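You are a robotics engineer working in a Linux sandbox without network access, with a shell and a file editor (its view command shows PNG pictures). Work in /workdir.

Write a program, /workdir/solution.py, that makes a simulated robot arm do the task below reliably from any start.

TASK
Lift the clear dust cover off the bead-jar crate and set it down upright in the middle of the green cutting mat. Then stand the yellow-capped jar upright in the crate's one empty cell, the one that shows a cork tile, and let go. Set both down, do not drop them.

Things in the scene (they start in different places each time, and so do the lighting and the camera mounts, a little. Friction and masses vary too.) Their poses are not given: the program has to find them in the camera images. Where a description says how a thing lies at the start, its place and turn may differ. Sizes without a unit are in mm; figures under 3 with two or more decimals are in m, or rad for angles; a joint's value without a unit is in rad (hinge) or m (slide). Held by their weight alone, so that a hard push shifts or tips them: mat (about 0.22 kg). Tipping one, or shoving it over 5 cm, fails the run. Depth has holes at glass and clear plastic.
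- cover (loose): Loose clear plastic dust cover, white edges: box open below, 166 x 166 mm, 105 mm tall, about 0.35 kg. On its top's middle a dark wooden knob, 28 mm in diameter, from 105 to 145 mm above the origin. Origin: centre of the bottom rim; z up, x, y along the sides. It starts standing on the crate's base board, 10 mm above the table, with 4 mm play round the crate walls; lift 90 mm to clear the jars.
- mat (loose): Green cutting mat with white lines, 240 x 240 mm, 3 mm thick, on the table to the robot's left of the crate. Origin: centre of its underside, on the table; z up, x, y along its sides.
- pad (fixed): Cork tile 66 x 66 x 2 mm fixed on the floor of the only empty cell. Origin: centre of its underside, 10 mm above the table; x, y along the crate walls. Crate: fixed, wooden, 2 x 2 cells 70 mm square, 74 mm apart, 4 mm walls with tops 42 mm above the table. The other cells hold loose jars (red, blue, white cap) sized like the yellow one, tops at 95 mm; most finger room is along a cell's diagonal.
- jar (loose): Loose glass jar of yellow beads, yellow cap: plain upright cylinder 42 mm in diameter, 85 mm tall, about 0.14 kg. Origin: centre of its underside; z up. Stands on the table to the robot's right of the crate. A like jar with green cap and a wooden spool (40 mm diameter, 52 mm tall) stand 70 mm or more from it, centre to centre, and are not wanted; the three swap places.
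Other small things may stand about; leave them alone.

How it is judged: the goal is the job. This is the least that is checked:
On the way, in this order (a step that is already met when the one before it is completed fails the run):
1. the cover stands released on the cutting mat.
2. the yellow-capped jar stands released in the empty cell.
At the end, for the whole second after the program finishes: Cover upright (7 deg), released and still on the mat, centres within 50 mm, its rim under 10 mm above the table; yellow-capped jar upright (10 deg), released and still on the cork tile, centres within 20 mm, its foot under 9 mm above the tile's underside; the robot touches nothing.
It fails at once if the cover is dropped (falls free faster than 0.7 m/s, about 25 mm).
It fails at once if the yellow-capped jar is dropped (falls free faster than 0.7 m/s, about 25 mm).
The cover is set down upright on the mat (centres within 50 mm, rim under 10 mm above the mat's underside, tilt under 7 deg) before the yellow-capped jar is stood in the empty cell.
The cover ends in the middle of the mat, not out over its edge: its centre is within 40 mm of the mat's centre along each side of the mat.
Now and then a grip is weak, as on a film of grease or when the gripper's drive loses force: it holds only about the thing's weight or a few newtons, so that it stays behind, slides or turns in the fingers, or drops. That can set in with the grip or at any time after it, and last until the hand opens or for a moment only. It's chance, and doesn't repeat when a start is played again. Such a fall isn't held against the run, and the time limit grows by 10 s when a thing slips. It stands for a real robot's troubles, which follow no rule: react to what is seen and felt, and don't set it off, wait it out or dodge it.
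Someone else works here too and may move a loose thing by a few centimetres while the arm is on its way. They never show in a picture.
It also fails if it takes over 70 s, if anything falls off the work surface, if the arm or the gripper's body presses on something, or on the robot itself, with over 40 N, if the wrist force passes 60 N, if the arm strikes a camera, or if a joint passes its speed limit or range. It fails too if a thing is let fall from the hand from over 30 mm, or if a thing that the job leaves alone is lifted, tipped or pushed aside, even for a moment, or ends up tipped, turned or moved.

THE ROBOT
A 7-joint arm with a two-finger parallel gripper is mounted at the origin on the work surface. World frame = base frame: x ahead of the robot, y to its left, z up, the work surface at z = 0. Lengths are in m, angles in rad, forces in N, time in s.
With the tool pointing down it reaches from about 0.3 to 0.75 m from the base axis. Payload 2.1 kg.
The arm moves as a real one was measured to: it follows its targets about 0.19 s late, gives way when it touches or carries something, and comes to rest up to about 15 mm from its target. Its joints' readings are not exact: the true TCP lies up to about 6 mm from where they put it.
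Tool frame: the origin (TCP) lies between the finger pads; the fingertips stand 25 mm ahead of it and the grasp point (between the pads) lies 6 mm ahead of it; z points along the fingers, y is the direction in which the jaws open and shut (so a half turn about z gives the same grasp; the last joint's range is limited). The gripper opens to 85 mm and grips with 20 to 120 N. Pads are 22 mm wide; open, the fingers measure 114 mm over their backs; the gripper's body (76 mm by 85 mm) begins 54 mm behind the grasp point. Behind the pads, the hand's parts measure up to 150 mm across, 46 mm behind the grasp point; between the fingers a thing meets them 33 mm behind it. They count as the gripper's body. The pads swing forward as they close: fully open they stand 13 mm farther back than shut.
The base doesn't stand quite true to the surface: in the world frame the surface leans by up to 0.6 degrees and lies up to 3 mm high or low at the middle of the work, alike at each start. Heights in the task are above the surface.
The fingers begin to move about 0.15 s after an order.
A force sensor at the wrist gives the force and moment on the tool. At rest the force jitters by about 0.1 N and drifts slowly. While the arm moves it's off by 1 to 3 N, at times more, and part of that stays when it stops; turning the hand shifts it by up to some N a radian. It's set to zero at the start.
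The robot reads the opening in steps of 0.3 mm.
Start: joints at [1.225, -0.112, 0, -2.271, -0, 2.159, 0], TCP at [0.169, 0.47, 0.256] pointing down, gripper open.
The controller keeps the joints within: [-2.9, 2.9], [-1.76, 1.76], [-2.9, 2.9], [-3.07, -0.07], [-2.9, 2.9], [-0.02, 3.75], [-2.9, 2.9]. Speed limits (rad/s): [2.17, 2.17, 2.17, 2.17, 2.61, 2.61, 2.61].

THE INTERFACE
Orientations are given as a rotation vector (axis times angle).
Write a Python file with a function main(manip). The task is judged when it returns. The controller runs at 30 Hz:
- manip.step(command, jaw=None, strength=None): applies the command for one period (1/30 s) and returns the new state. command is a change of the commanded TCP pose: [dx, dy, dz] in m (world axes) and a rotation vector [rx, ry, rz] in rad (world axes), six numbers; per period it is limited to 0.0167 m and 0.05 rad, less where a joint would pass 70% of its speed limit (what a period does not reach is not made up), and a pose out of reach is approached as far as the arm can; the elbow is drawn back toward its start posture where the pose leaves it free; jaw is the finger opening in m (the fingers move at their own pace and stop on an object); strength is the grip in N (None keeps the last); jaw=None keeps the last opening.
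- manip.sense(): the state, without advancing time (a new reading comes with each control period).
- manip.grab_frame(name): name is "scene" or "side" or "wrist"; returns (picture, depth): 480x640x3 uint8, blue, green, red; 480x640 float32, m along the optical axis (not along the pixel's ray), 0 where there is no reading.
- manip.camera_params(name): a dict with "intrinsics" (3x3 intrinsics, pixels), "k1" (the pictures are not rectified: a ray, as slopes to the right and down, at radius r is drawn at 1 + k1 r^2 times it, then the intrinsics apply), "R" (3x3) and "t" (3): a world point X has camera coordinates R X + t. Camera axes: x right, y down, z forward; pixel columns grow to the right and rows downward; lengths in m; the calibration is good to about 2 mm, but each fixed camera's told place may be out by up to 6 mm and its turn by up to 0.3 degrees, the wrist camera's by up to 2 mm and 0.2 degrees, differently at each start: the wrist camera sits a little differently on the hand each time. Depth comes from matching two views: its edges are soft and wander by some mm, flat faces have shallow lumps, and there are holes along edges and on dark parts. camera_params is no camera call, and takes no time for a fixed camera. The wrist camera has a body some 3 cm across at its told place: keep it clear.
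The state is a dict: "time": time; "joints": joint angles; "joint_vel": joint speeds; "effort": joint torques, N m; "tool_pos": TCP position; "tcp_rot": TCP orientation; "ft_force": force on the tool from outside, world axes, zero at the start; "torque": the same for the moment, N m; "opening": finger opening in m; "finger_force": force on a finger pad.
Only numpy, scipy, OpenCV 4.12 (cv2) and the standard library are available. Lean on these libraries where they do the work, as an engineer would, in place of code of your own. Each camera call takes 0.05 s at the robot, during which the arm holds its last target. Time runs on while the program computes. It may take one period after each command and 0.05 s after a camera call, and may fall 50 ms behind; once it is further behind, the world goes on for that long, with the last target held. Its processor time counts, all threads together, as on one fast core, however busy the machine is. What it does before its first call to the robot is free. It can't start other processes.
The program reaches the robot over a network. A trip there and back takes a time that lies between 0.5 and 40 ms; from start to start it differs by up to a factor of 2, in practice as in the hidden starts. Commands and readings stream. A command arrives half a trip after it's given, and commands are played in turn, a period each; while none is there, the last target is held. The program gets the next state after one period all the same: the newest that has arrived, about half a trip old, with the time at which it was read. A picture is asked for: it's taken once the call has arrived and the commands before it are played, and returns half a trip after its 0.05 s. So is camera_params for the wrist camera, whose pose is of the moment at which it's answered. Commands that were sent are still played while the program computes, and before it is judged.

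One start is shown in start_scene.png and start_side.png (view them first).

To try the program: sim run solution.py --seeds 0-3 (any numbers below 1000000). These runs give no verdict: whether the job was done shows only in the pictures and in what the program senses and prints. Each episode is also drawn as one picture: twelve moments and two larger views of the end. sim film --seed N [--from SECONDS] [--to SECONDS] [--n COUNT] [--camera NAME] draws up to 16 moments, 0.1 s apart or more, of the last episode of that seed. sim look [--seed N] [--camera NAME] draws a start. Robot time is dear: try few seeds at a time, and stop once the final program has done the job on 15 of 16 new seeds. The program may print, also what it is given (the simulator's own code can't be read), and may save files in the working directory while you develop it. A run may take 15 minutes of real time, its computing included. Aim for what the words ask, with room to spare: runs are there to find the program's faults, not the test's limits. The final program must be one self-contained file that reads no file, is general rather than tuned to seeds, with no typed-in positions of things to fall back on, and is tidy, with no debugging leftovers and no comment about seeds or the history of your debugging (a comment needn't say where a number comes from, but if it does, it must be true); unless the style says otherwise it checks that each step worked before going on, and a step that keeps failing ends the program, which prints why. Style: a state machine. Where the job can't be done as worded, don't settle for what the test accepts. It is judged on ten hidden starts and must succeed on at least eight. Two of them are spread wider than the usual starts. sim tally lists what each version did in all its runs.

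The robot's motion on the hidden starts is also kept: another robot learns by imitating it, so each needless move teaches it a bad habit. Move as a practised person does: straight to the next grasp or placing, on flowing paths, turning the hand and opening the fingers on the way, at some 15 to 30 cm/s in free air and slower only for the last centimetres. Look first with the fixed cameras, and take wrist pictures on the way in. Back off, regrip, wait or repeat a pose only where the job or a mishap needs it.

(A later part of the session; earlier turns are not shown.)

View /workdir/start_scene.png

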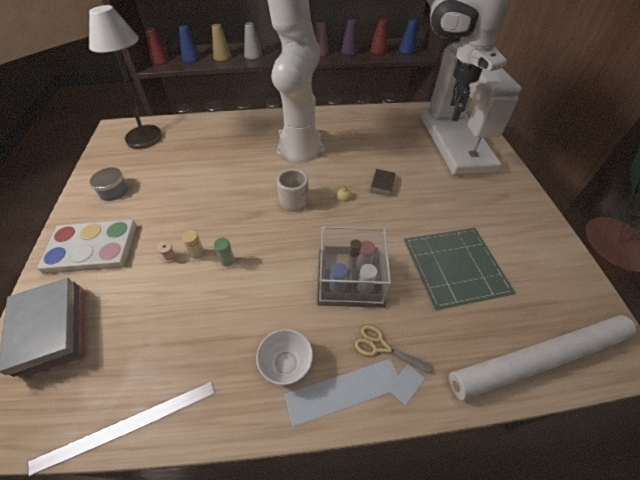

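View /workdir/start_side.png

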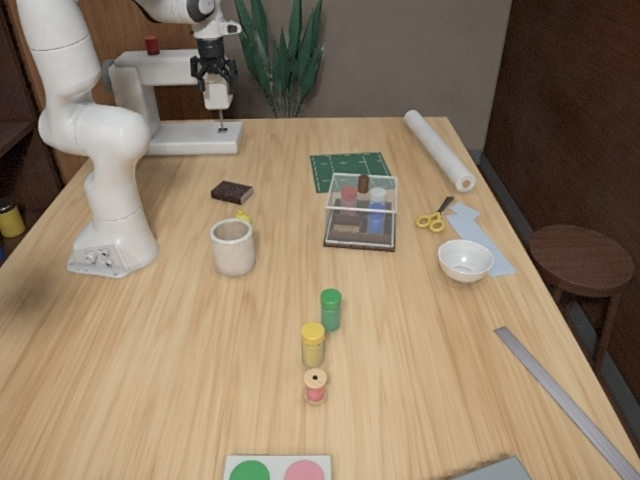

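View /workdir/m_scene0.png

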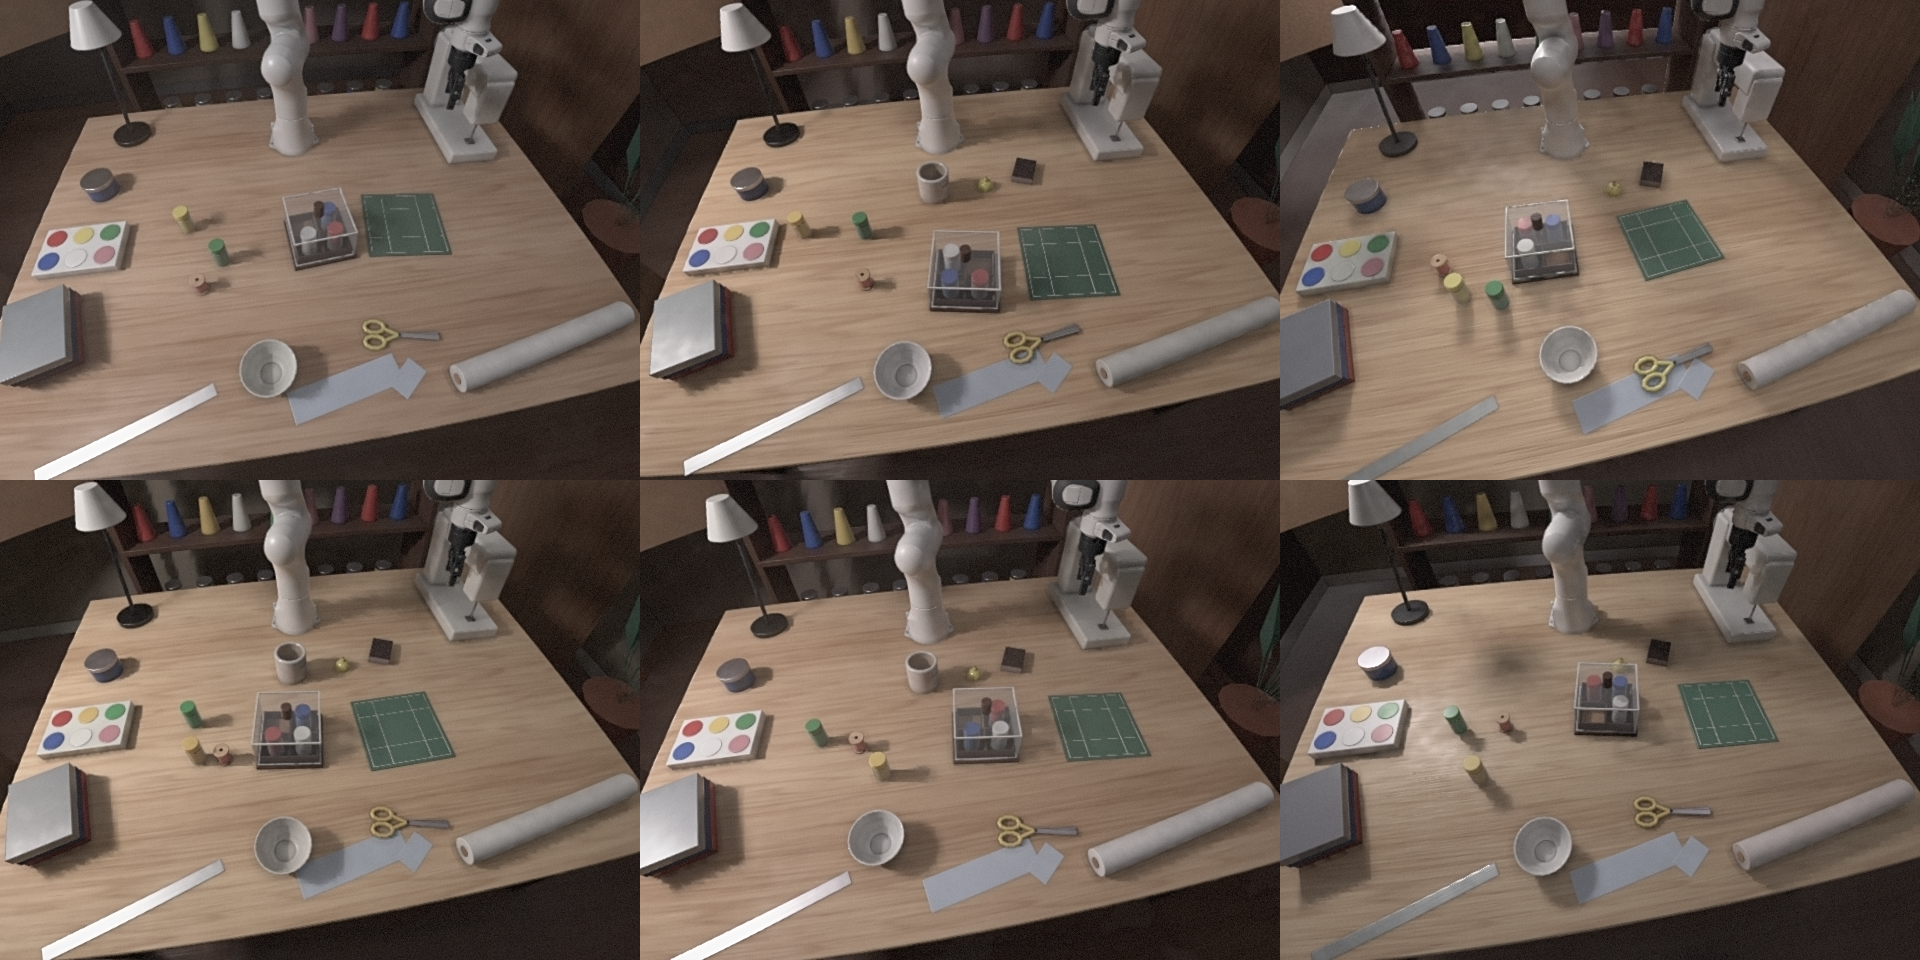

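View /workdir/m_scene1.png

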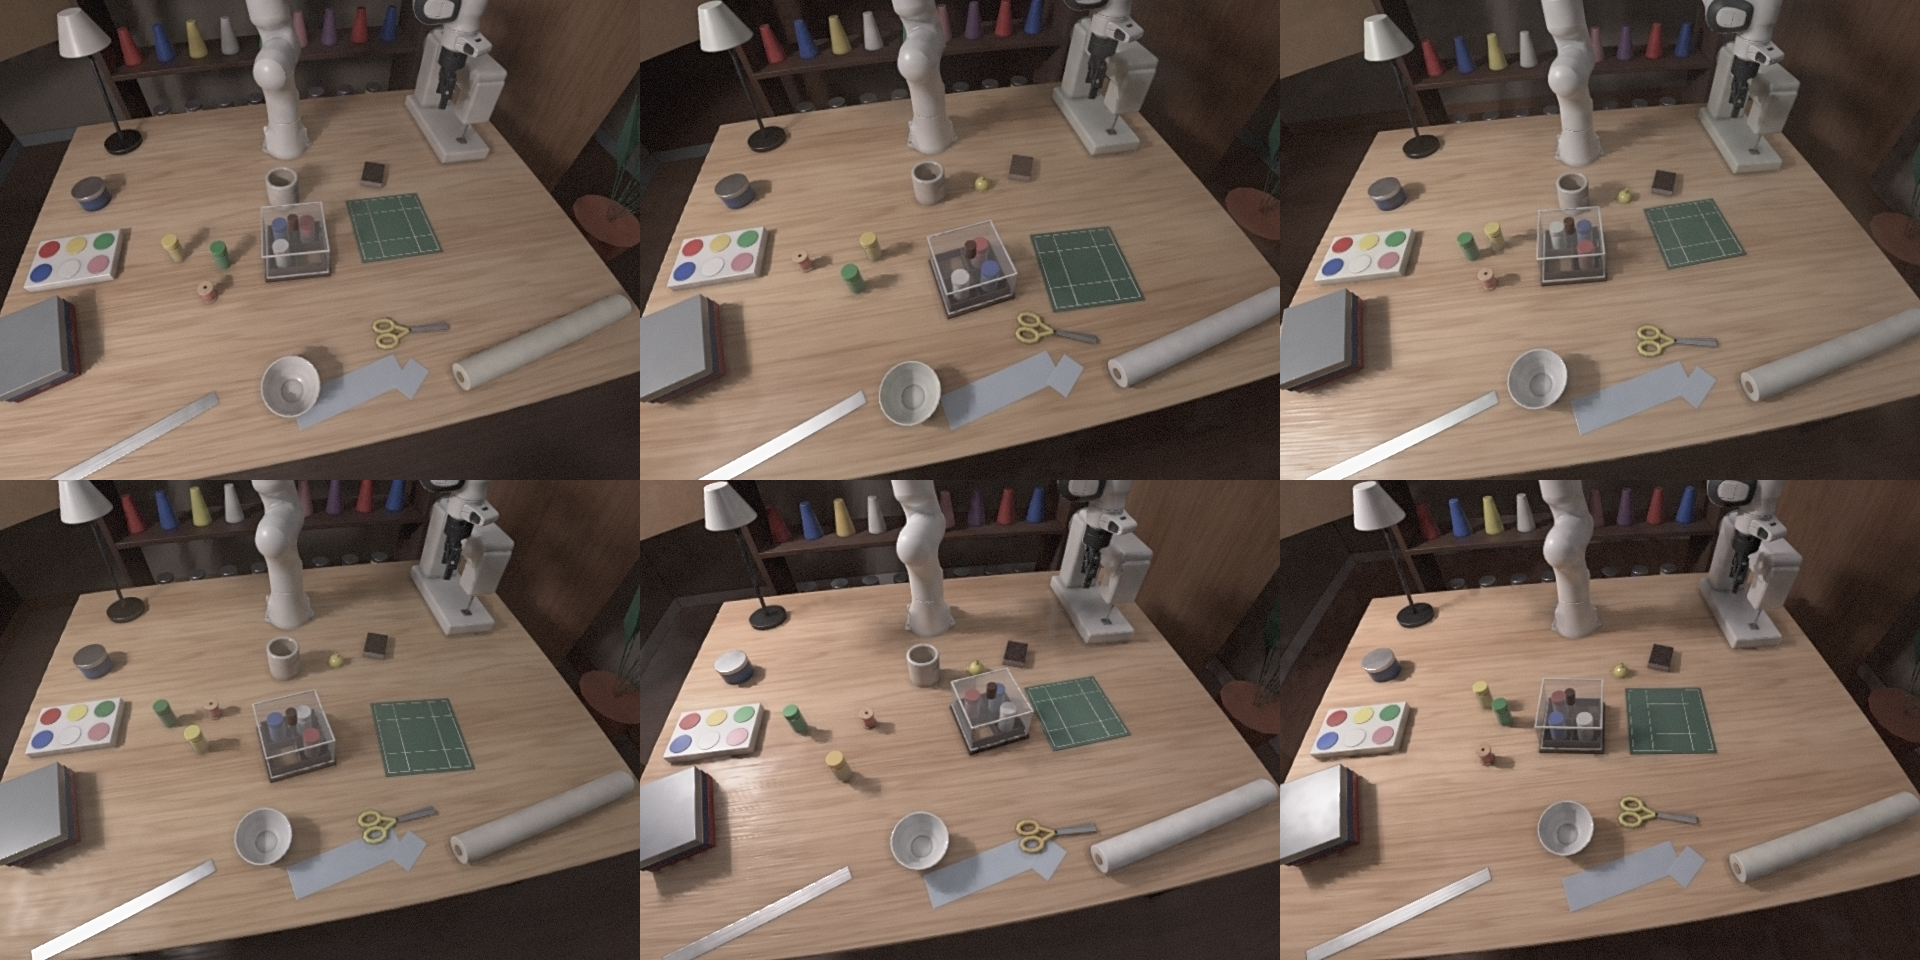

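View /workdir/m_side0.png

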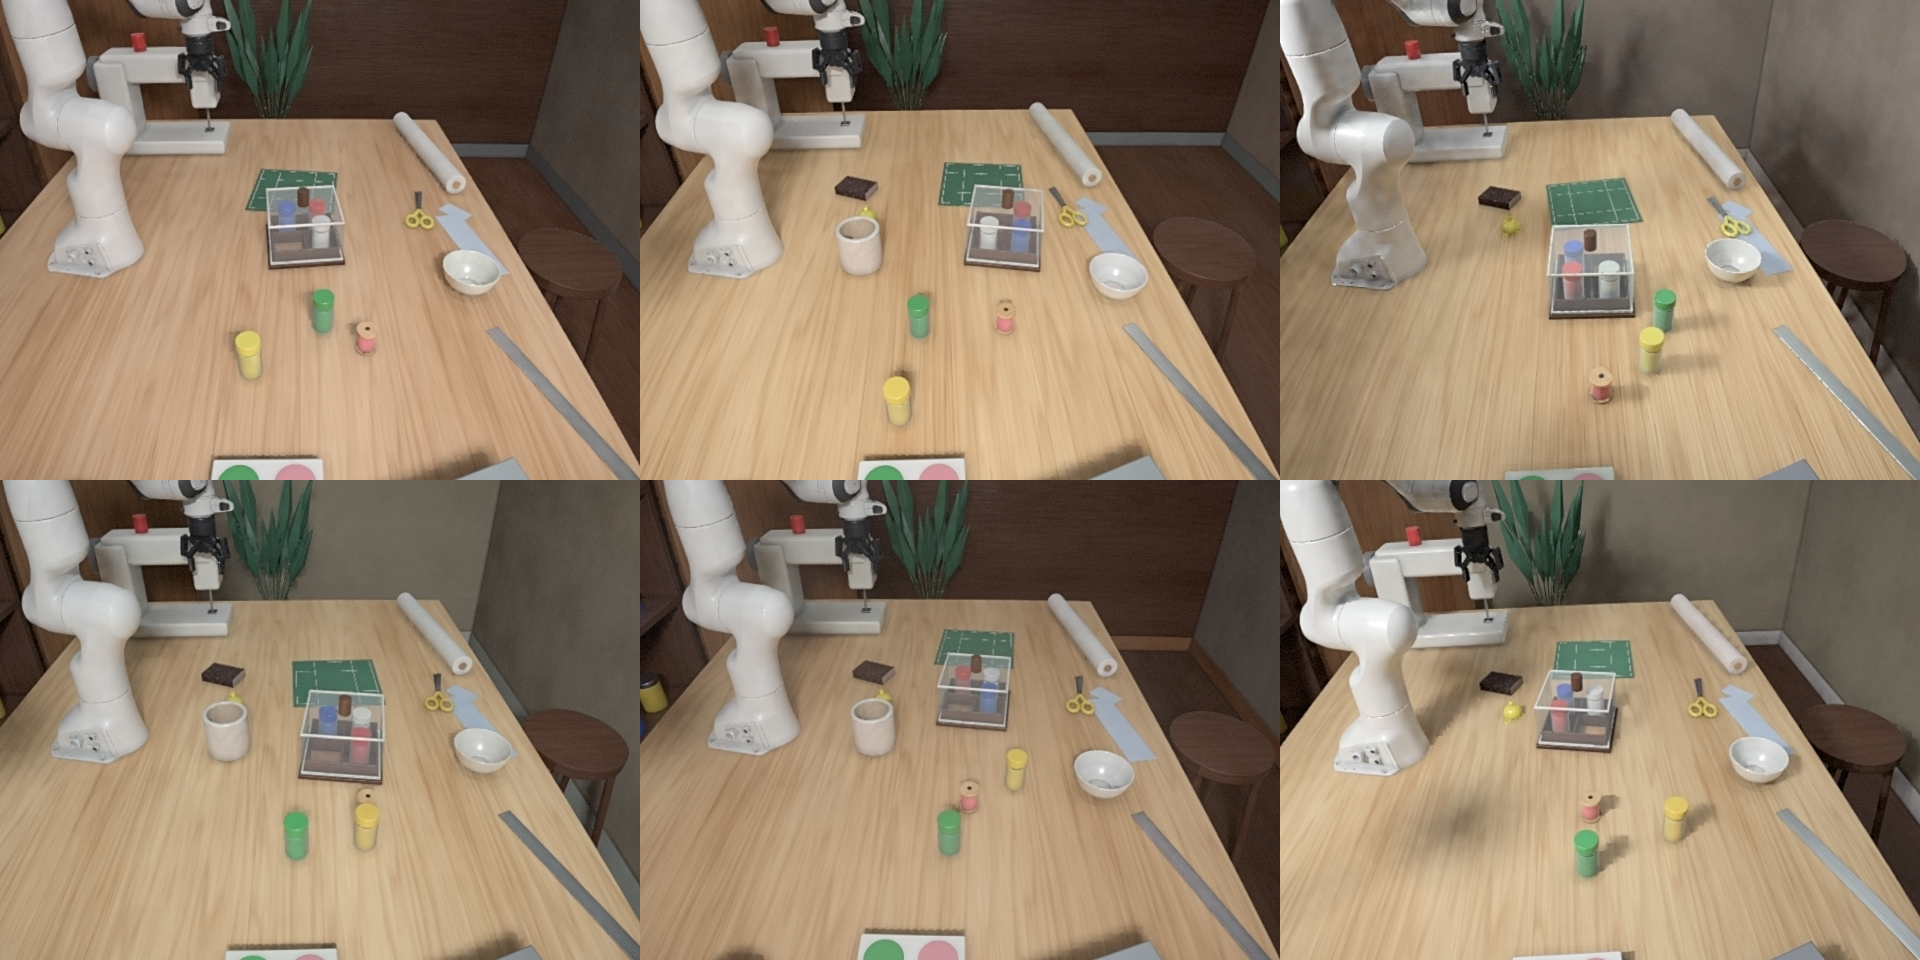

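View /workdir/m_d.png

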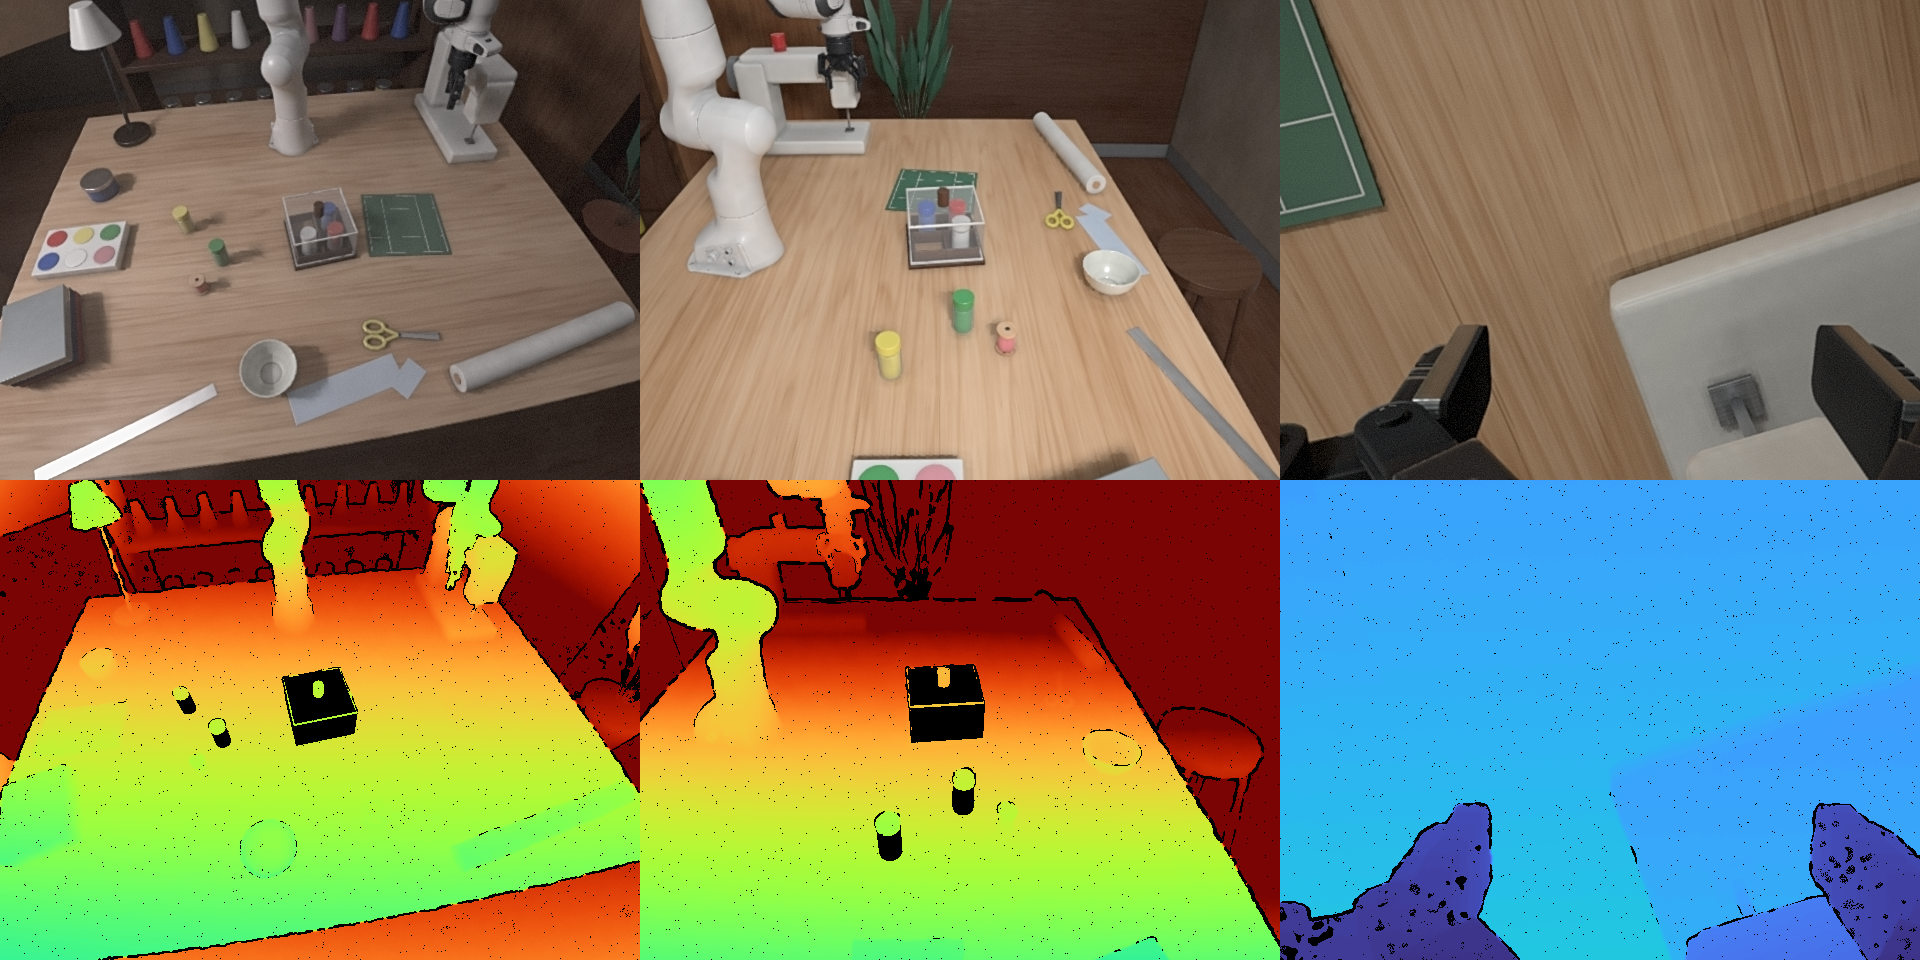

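```bash
cd /workdir; cat > geo.py <<'E'
import pickle,cv2,numpy as np
from scipy.spatial.transform import Rotation as Ro
def cloud(dp,p):
    K=p['intrinsics'];u,v=np.meshgrid(np.arange(640),np.arange(480))
    x=(u-K[0,2])/K[0,0];y=(v-K[1,2])/K[1,1];s=np.ones_like(x)
    for _ in range(6): s=1/(1+p['k1']*(x*x+y*y)*s*s)
    return (np.stack([x*s*dp,y*s*dp,dp],-1)-p['t'])@p['R']
if __name__=='__main__':
  rows=[]
  for k in range(12):
    d=pickle.load(open(f'data/s{k}.pkl','rb'));row=[]
    s=d['state'];Rt=Ro.from_rotvec(s['tcp_rot']).as_matrix();p=d['wrist'][1]
    print(k,'he',np.round(Rt.T@(-p['R'].T@p['t']-s['tool_pos']),4),np.round(Ro.from_matrix(p['R']@Rt).as_rotvec(),4),p['intrinsics'][0],p['k1'])
    for n in ['scene','side','wrist']:
        (im,dp),p=d[n];P=cloud(dp,p);ok=dp>0
        m=ok&(abs(P[...,2])<.02)&(P[...,0]>.15)&(P[...,0]<.8)&(abs(P[...,1])<.5)
        Q=P[m];A=np.c_[Q[:,0]-.5,Q[:,1],np.ones(len(Q))];w=np.ones(len(Q),bool)
        for th in [.008,.004,.003]:
            c=np.linalg.lstsq(A[w],Q[w,2],rcond=None)[0];r=Q[:,2]-A@c;w=abs(r)<th
        print('  ',n,np.round(c,4),r[w].std().round(4),w.mean().round(2))
        if n=='wrist':continue
        h=P[...,2]-c[0]*(P[...,0]-.5)-c[1]*P[...,1]-c[2]
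        H=np.full((250,350),-1.);i=((P[...,0]+.05)/.004).astype(int);j=((P[...,1]+.7)/.004).astype(int)
        m=ok&(i>=0)&(i<250)&(j>=0)&(j<350)&(h>-.02)
        np.maximum.at(H,(i[m],j[m]),h[m]);c=cv2.applyColorMap(np.clip((H+.01)/.2*255,0,255).astype(np.uint8),cv2.COLORMAP_TURBO);c[H<-.5]=0
        row.append(cv2.resize(c,None,fx=2,fy=2,interpolation=0))
    if k in(1,8):rows.append(np.hstack(row))
  cv2.imwrite('m.png',np.vstack(rows))
E
python3 geo.py
```

View /workdir/m.png

```text
0 he [-0.0656  0.0117 -0.1188] [ 0.2137 -0.213   1.561 ] [534.69366508   0.         324.28712413] 0.049584319813075185
   scene [-0.0112  0.0019  0.0074] 0.0014 0.87
   side [-0.0105  0.0011  0.0036] 0.0014 0.91
   wrist [ 0.0122 -0.0109  0.0178] 0.0011 0.99
1 he [-0.0656  0.0116 -0.1188] [ 0.2137 -0.213   1.561 ] [534.69366508   0.         324.28712413] 0.049584319813075185
   scene [-0.0049  0.0039  0.0012] 0.0014 0.87
   side [-0.0006  0.0002 -0.001 ] 0.0014 0.88
   wrist [ 0.0011 -0.003   0.0096] 0.0008 1.0
2 he [-0.0656  0.0117 -0.1188] [ 0.2137 -0.213   1.561 ] [534.69366508   0.         324.28712413] 0.049584319813075185
   scene [-0.0057  0.001  -0.0014] 0.0014 0.88
   side [-0.0077 -0.0016 -0.0009] 0.0014 0.89
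   wrist [ 0.0038 -0.0032  0.0122] 0.0008 1.0
3 he [-0.0656  0.0117 -0.1188] [ 0.2137 -0.213   1.561 ] [534.69366508   0.         324.28712413] 0.049584319813075185
   scene [-0.0048 -0.0035 -0.0009] 0.0014 0.85
   side [-0.0041 -0.0059 -0.0019] 0.0014 0.89
   wrist [ 0.0046 -0.0031  0.0115] 0.0008 1.0
4 he [-0.0656  0.0117 -0.1188] [ 0.2137 -0.213   1.561 ] [534.69366508   0.         324.28712413] 0.049584319813075185
   scene [-0.0087 -0.0005  0.0063] 0.0014 0.87
   side [-0.0074  0.0015  0.0024] 0.0014 0.88
   wrist [ 0.0064 -0.0009  0.0095] 0.0009 0.99
5 he [-0.0656  0.0116 -0.1188] [ 0.2137 -0.213   1.561 ] [534.69366508   0.         324.28712413] 0.049584319813075185
   scene [-0.0087 -0.0034  0.0032] 0.0014 0.87
   side [-0.0045  0.0018  0.0058] 0.0014 0.9
   wrist [0.01   0.0002 0.0101] 0.0011 0.99
6 he [-0.0656  0.0117 -0.1188] [ 0.2137 -0.213   1.561 ] [534.69366508   0.         324.28712413] 0.049584319813075185
   scene [-0.0045 -0.0015  0.003 ] 0.0014 0.88
   side [-0.002  -0.0017  0.0026] 0.0014 0.9
   wrist [ 0.0081 -0.0087  0.0156] 0.001 0.99
7 he [-0.0656  0.0117 -0.1188] [ 0.2137 -0.213   1.561 ] [534.69366508   0.         324.28712413] 0.049584319813075185
   scene [-0.0081 -0.      0.0043] 0.0014 0.88
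   side [-0.0053 -0.0012  0.0028] 0.0014 0.89
   wrist [ 0.003  -0.0012  0.0097] 0.0008 1.0
8 he [-0.0656  0.0116 -0.1188] [ 0.2137 -0.213   1.561 ] [534.69366508   0.         324.28712413] 0.049584319813075185
   scene [-0.004  -0.0054  0.0012] 0.0014 0.87
   side [-0.0076 -0.0035  0.0019] 0.0014 0.88
   wrist [ 0.0076 -0.0101  0.0155] 0.0011 0.99
9 he [-0.0656  0.0117 -0.1188] [ 0.2137 -0.213   1.561 ] [534.69366508   0.         324.28712413] 0.049584319813075185
   scene [-0.0029  0.0003  0.0019] 0.0014 0.86
   side [-0.0077  0.0023  0.0061] 0.0014 0.89
   wrist [ 0.0044 -0.0035  0.01  ] 0.0008 1.0
10 he [-0.0656  0.0117 -0.1188] [ 0.2137 -0.213   1.561 ] [534.69366508   0.         324.28712413] 0.049584319813075185
   scene [-0.005   0.003   0.0019] 0.0014 0.87
   side [-0.0084  0.0029  0.0026] 0.0014 0.9
   wrist [ 0.0106 -0.0003  0.0121] 0.0011 1.0
11 he [-0.0656  0.0116 -0.1188] [ 0.2137 -0.213   1.561 ] [534.69366508   0.         324.28712413] 0.049584319813075185
   scene [-0.0089 -0.0026  0.0019] 0.0014 0.86
   side [-0.0056  0.0011  0.009 ] 0.0014 0.88
   wrist [ 0.0004 -0.0023  0.0092] 0.0008 1.0
```

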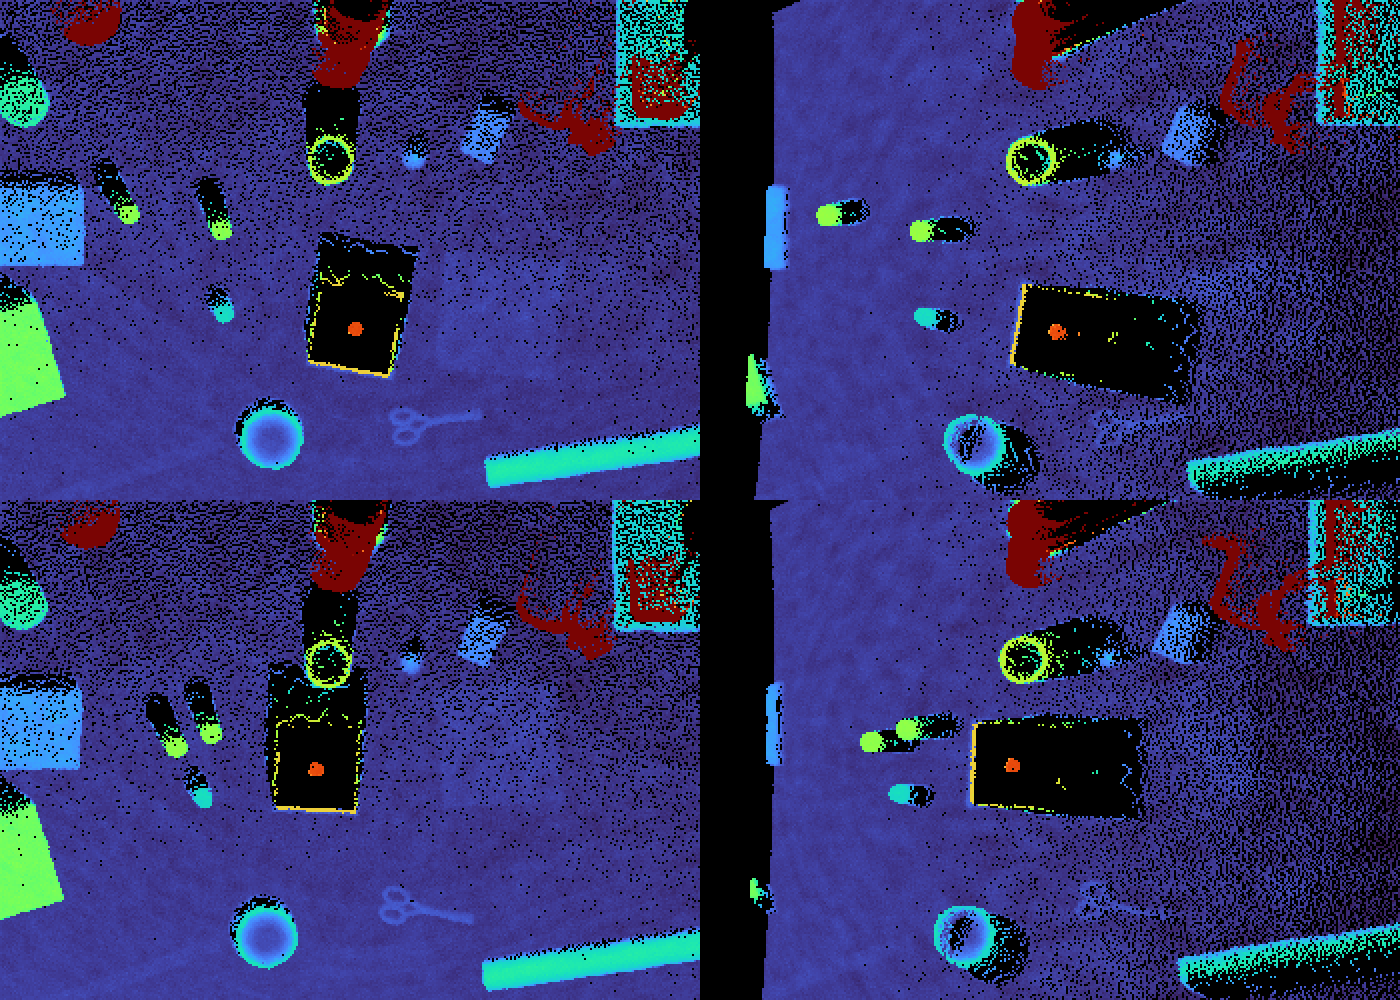

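```bash
cd /workdir; cat > probe.py <<'E'
import numpy as np, pickle
from scipy.spatial.transform import Rotation as Ro
def main(manip):
    s=manip.sense(); p=s['tool_pos'].copy(); log=[]; pics=[]; yaw=[0.]
    def step(d,dy=0):
        nonlocal p
        p=p+d; yaw[0]+=dy; s=manip.step(np.r_[d,0,0,dy]); log.append((p.copy(),yaw[0],s))
    def pic():
        s0=manip.sense(); f=manip.grab_frame('wrist'); s1=manip.sense(); pics.append((len(log),s0,f,s1,None))
    def go(t,dy,T,shots=(),hold=20):
        d=np.array(t)-p; n=int(T*30); u=np.linspace(0,1,n+1); m=np.diff(10*u**3-15*u**4+6*u**5)
        for i,a in enumerate(m):
            step(d*a,dy*a)
            if i in shots: pic()
        for i in range(hold): step(np.zeros(3))
        pic()
    pics.append((0,s,manip.grab_frame('wrist'),manip.sense(),manip.camera_params('wrist')))
    go([.6,.02,.26],-1.0,2.6,(45,55,65))
    go([.6,.02,.19],0,.8,(12,))
    go([.605,.02,.19],0,.4)
    go([.6,.025,.19],0,.4)
    go([.6,.02,.26],0,.8)
    go([.38,-.44,.22],-.9,2.4,(20,40,55))
    go([.38,-.44,.13],0,.9,(14,))
    go([.38,-.44,.22],0,.9)
    pickle.dump((log,pics),open('probe.pkl','wb'))
E
sim run probe.py --seeds 1; cat > an.py <<'E'
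import pickle,numpy as np,cv2
from scipy.spatial.transform import Rotation as Ro
np.set_printoptions(precision=1,suppress=True,linewidth=200)
log,pics=pickle.load(open('probe.pkl','rb'))
R0=Ro.from_rotvec(log[0][2]['tcp_rot'])
for i,(p,y,s) in enumerate(log):
    if i%5==0: print(i,round(s['time'],3),p*1e3,(s['tool_pos']-p)*1e3,np.degrees((Ro.from_rotvec(s['tcp_rot'])*(Ro.from_rotvec([0,0,y])*R0).inv()).as_rotvec()),s['ft_force'])
for i,s0,f,s1,_ in pics: print(i,s0['time'],s1['time'],log[min(i,len(log)-1)][2]['time'])
ims=[cv2.resize(p[2][0],(480,360)) for p in pics[1:17]]
cv2.imwrite('m.png',np.vstack([np.hstack(ims[i:i+4]) for i in range(0,16,4)]))
E
python3 an.py
```

View /workdir/m.png

```text
seed 1: ran (16.97 s, 0.07 s of it while the program computed)
  peaks (forces smoothed over 0.04 s; joint_speed as a share of its limit): {'wrist_N': 2.27, 'joint_speed': 0.26}
seed 1 drawn, picture: /workdir/pics/film_13_1.png
1 run
0 0.1 [169.7 470.8 257.1] [-0.  0.  0.] [ 0. -0.  0.] [ 0.1 -0.   0. ]
5 0.267 [171.4 469.  257.1] [-1.7  1.8 -0. ] [0.  0.  0.2] [-0.   0.1 -0. ]
10 0.433 [179.3 460.7 257.2] [-8.3  9.6 -0.1] [0.  0.  1.1] [-0.5  0.4  0. ]
15 0.6 [196.3 442.9 257.3] [-17.7  24.1  -0.6] [-0.   0.1  2.4] [-0.5  0.9 -0. ]
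20 0.767 [223.4 414.5 257.5] [-27.7  39.6  -2.6] [-0.2  0.4  3.6] [-0.4  1.7 -0.8]
25 0.933 [260.  376.2 257.7] [-36.8  52.8  -3.4] [-0.3  0.6  4.7] [-1.7  0.9 -0.7]
30 1.1 [304.4 329.7 258. ] [-43.   61.8  -2.9] [-0.3  0.6  5.9] [-2.2  0.7 -0.3]
35 1.267 [353.9 277.8 258.3] [-47.1  66.   -2. ] [-0.1  0.5  6.7] [-0.   1.4  0.4]
40 1.433 [405.5 223.8 258.7] [-50.2  65.5  -1.1] [0.1 0.5 7. ] [ 2.9  2.1 -1.7]
45 1.6 [455.7 171.2 259. ] [-56.3  59.2  -1. ] [0.6 0.5 7. ] [-1.9  2.1 -2.1]
50 1.825 [501.4 123.3 259.3] [-49.2  40.4   3.1] [ 0.8 -0.2  5.6] [-0.5  0.4  1.9]
55 1.992 [539.7  83.2 259.6] [-52.2  42.8   4.5] [ 0.3 -0.8  5.7] [-1.8  0.4 -0.1]
60 2.225 [568.7  52.7 259.8] [-33.2  24.    3.2] [-0.1 -1.5  3.6] [ 1.   0.5 -0.5]
65 2.392 [587.7  32.9 259.9] [-28.   21.2   1.8] [-0.3 -1.5  2.9] [-0.6  0.7  0.9]
70 2.625 [597.3  22.8 260. ] [-12.2   4.7   0.8] [-0.6 -1.3  1. ] [-1.  -0.   0.7]
75 2.792 [599.9  20.1 260. ] [-5.5  0.  -0.1] [-0.8 -1.2  0.3] [-1.5 -0.   0.6]
80 2.958 [600.  20. 260.] [-0.7 -2.8 -0.6] [-0.9 -1.1 -0. ] [-2.1 -0.3  0.1]
85 3.125 [600.  20. 260.] [ 0.6 -2.3 -0.9] [-0.7 -1.1  0. ] [-1.6 -0.1  0.3]
90 3.292 [600.  20. 260.] [ 1.  -1.3 -1. ] [-0.5 -1.1  0.1] [-1.3  0.3 -0.1]
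95 3.458 [600.  20. 260.] [ 1.3 -0.7 -1.3] [-0.3 -1.1  0.1] [-1.7 -0.   0.3]
100 3.692 [600.   20.  258.9] [ 1.6 -0.2 -0.5] [-0.1 -1.   0.1] [-1.5  0.  -0.3]
105 3.858 [600.   20.  245.3] [ 1.5  0.2 12.5] [ 0.1 -1.   0.1] [-1.6  0.4 -0. ]
110 4.025 [600.   20.  219.6] [ 0.5  0.3 31.9] [ 0.1 -0.4  0.2] [-2.6  0.3  0.5]
115 4.25 [600.   20.  197.2] [-0.3 -0.6 27.2] [-0.3  0.4  0.1] [-1.4 -0.9 -0.3]
120 4.417 [600.  20. 190.] [-0.1 -1.1 13.3] [-0.6  0.6  0.2] [-1.2 -0.5 -0.2]
125 4.583 [600.  20. 190.] [-0.4 -1.2  1.2] [-0.6  0.9  0.2] [-1.2 -0.2 -0.3]
130 4.75 [600.  20. 190.] [-0.1 -0.9 -0.1] [-0.4  0.9  0.2] [-1.5  0.2  0.2]
135 4.917 [600.  20. 190.] [ 0.1 -0.7 -0.4] [-0.3  0.9  0.1] [-1.5 -0.   0.2]
140 5.083 [600.  20. 190.] [ 0.1 -0.2 -0.7] [-0.1  0.9  0.1] [-1.7  0.1  0.2]
145 5.308 [601.  20. 190.] [-0.9  0.3 -1. ] [0.1 0.9 0.1] [-1.6  0.1  0.4]
150 5.475 [604.5  20.  190. ] [-4.2  0.6 -1.2] [0.2 0.9 0.1] [-1.6 -0.   0.4]
155 5.642 [605.  20. 190.] [-4.3  1.  -1. ] [0.4 0.8 0.1] [-1.5  0.   0.1]
160 5.808 [605.  20. 190.] [-3.6  1.3 -0.5] [0.5 0.7 0.1] [-1.8 -0.3  0.3]
165 5.975 [605.  20. 190.] [-3.5  1.6 -0.5] [0.7 0.7 0.1] [-2.  -0.1  0.2]
170 6.142 [605.  20. 190.] [-3.5  1.7 -0.6] [0.7 0.7 0.2] [-1.8 -0.1  0.2]
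175 6.367 [604.8  20.2 190. ] [-3.3  1.5 -0.7] [0.7 0.8 0.3] [-2.  -0.1 -0. ]
180 6.533 [601.7  23.3 190. ] [-0.2 -1.5 -0.7] [0.7 0.8 0.4] [-1.8 -0.1  0.1]
185 6.7 [600.  25. 190.] [ 1.4 -1.1 -0.9] [0.8 0.8 0.5] [-2.1 -0.8  0.4]
190 6.867 [600.  25. 190.] [ 1.3  1.7 -1. ] [0.7 0.8 0.6] [-1.2  0.5 -0.1]
195 7.033 [600.  25. 190.] [ 1.2  2.1 -1.1] [0.7 0.8 0.6] [-1.1  0.1 -0. ]
200 7.2 [600.  25. 190.] [ 1.2  1.5 -1.1] [0.7 0.8 0.6] [-1.5 -0.1 -0.1]
205 7.367 [600.  25. 190.] [ 1.2  1.4 -1.2] [0.7 0.8 0.6] [-1.6 -0.2  0.1]
210 7.6 [600.   24.7 194.5] [ 1.2  1.8 -5.8] [0.7 0.8 0.6] [-1.5 -0.   0.1]
215 7.767 [600.   23.3 214.3] [  1.5   3.  -24.3] [0.7 0.7 0.6] [-1.5 -0.5  0. ]
220 7.933 [600.   21.4 240.7] [  5.    3.9 -38.2] [ 0.7 -0.2  0.6] [-1.5 -0.8 -0.3]
225 8.1 [600.   20.2 257.5] [  6.1   3.6 -29. ] [ 0.8 -0.5  0.6] [-2.2  0.2  0.6]
230 8.267 [600.  20. 260.] [ 6.   2.4 -7.7] [ 0.9 -0.9  0.6] [-2.1 -0.2  1. ]
235 8.433 [600.  20. 260.] [ 5.5  1.9 -0.7] [ 0.9 -1.1  0.6] [-1.7  0.1  0.4]
240 8.6 [600.  20. 260.] [ 5.2  2.1 -0.8] [ 0.9 -1.   0.7] [-1.8  0.2  0. ]
245 8.767 [600.  20. 260.] [ 5.2  2.2 -0.9] [ 0.9 -1.   0.7] [-1.6 -0.1  0.1]
250 9.0 [600.  20. 260.] [ 5.2  2.2 -0.9] [ 0.9 -1.   0.7] [-1.7 -0.1  0.1]
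255 9.167 [598.9  17.7 259.8] [ 6.3  4.4 -0.7] [ 0.9 -1.   0.9] [-1.8 -0.1  0.1]
260 9.333 [593.8   7.1 258.9] [11.3 13.2  0.2] [ 0.9 -1.   1.9] [-1.7  0.5  0.2]
265 9.5 [583.2 -15.1 256.9] [20.9 27.3  0.6] [ 0.8 -0.8  3.3] [-1.3  0.6 -0.2]
270 9.667 [566.5 -50.  253.9] [30.1 41.7 -0.3] [ 0.8 -0.2  5. ] [-0.4  0.4 -0.2]
275 9.9 [544.4 -96.2 249.9] [31.7 43.8  0.9] [0.8 0.7 5.7] [-1.7  0.2 -0.1]
280 10.067 [ 518.3 -150.9  245.1] [39.8 60.9  3.5] [0.8 0.9 7.6] [0.1 1.2 0.2]
285 10.233 [ 490. -210.  240.] [42.6 64.3  4. ] [0.8 0.9 8.2] [-1.1  0.2  2.8]
290 10.4 [ 461.7 -269.1  234.9] [40.  61.6  4.3] [0.8 0.8 7.8] [-1.2 -0.2 -0.7]
295 10.625 [ 435.6 -323.8  230.1] [27.7 46.9  4.2] [0.8 0.7 5.7] [-0.5 -0.5 -2. ]
300 10.792 [ 413.5 -370.   226.1] [25.8 53.6  7.2] [0.5 0.4 6. ] [-2.9  2.8  0.1]
305 10.958 [ 396.8 -404.9  223.1] [14.4 44.8  6.9] [0.1 0.5 4.7] [-3.   0.7  2.6]
310 11.183 [ 386.2 -427.1  221.1] [ 1.7 24.5  4.9] [-0.1  0.7  2.4] [-3.2  0.7  0.5]
315 11.35 [ 381.1 -437.7  220.2] [ 0.6 17.7  3.5] [-0.2  0.7  1.6] [-2.   1.9  0. ]
320 11.517 [ 380. -440.  220.] [-3.3  6.9  2. ] [-0.4  0.8  0.5] [-2.5 -0.1 -0.2]
325 11.683 [ 380. -440.  220.] [-4.3  2.4  1. ] [-0.4  0.8  0.1] [-2.9  0.4 -0.3]
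330 11.85 [ 380. -440.  220.] [-2.7  2.8  0.8] [-0.3  0.7  0.2] [-2.8  0.7  0.4]
335 12.017 [ 380. -440.  220.] [-1.7  3.3  0.7] [-0.2  0.5  0.3] [-2.1  0.6 -0.1]
340 12.183 [ 380. -440.  220.] [-1.4  3.3  0.6] [-0.1  0.4  0.3] [-2.5  0.7  0. ]
345 12.408 [ 380.  -440.   217.7] [-1.2  3.4  2.7] [0.  0.3 0.3] [-2.6  0.6  0.3]
350 12.575 [ 380.  -440.   201.1] [-1.   3.7 18.3] [0.2 0.3 0.3] [-2.5  1.1  1.2]
355 12.742 [ 380.  -440.   171.9] [-0.   2.3 38.6] [0.1 0.4 0.3] [-3.2  0.2  2.3]
360 12.975 [ 380.  -440.   144.2] [-0.4  0.8 29.8] [-0.1  0.9  0.3] [-2.   1.1  0.7]
365 13.142 [ 380. -440.  131.] [-0.3  0.6 19.8] [-0.1  1.1  0.3] [-2.4  2.3  0.6]
370 13.308 [ 380. -440.  130.] [-0.6  0.7  4.4] [-0.   1.3  0.2] [-1.8  1.7 -0.9]
375 13.475 [ 380. -440.  130.] [-0.5  0.7  0.2] [0.1 1.3 0.2] [-2.6  1.1  0.3]
380 13.642 [ 380. -440.  130.] [-0.2  0.6  0. ] [0.2 1.1 0.2] [-2.3  1.   0.2]
385 13.808 [ 380. -440.  130.] [ 0.1  0.8 -0.2] [0.3 1.  0.2] [-2.2  0.9 -0.1]
390 14.042 [ 380.  -440.   130.3] [ 0.5  1.1 -0.7] [0.4 0.9 0.2] [-2.4  1.1  0.1]
395 14.208 [ 380.  -440.   140.2] [  0.6   1.3 -10.7] [0.5 0.8 0.1] [-2.4  1.1  0.1]
400 14.375 [ 380.  -440.   165.7] [  2.1   0.2 -32.5] [0.3 0.4 0.1] [-3.1  1.1 -0.5]
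405 14.542 [ 380.  -440.   195.9] [  5.5  -2.2 -44.4] [-0.1 -0.3  0.1] [-2.5  1.7 -1.1]
410 14.708 [ 380.  -440.   215.8] [  7.4  -2.6 -32.6] [-0.  -0.7  0.2] [-2.3  1.5  0.4]
415 14.875 [ 380. -440.  220.] [ 7.4 -2.4 -9.5] [-0.2 -1.2  0.4] [-2.2  0.5  1.9]
420 15.042 [ 380. -440.  220.] [ 6.7 -1.8 -0.2] [-0.3 -1.4  0.5] [-2.5  0.8  0.6]
425 15.208 [ 380. -440.  220.] [ 6.5 -1.5 -0.3] [-0.3 -1.3  0.5] [-2.7  0.5 -0.1]
430 15.375 [ 380. -440.  220.] [ 6.5 -1.5 -0.4] [-0.2 -1.3  0.6] [-2.4  0.5 -0.2]
435 15.542 [ 380. -440.  220.] [ 6.5 -1.5 -0.4] [-0.2 -1.3  0.6] [-2.5  0.6 -0.2]
0 0.0 0.0583 0.1
46 1.6 1.6583 1.6917
56 1.9917 2.0583 2.0917
66 2.3917 2.4583 2.4917
98 3.525 3.5917 3.625
111 4.025 4.0833 4.1167
142 5.1167 5.175 5.2083
174 6.2417 6.3 6.3333
206 7.3667 7.4333 7.4667
250 8.9 8.9667 9.0
271 9.6667 9.7333 9.7667
291 10.4 10.4583 10.4917
306 10.9583 11.0167 11.05
342 12.2167 12.275 12.3083
357 12.775 12.8417 12.875
389 13.9083 13.975 14.0083
436 15.5417 15.6083 15.5417
```

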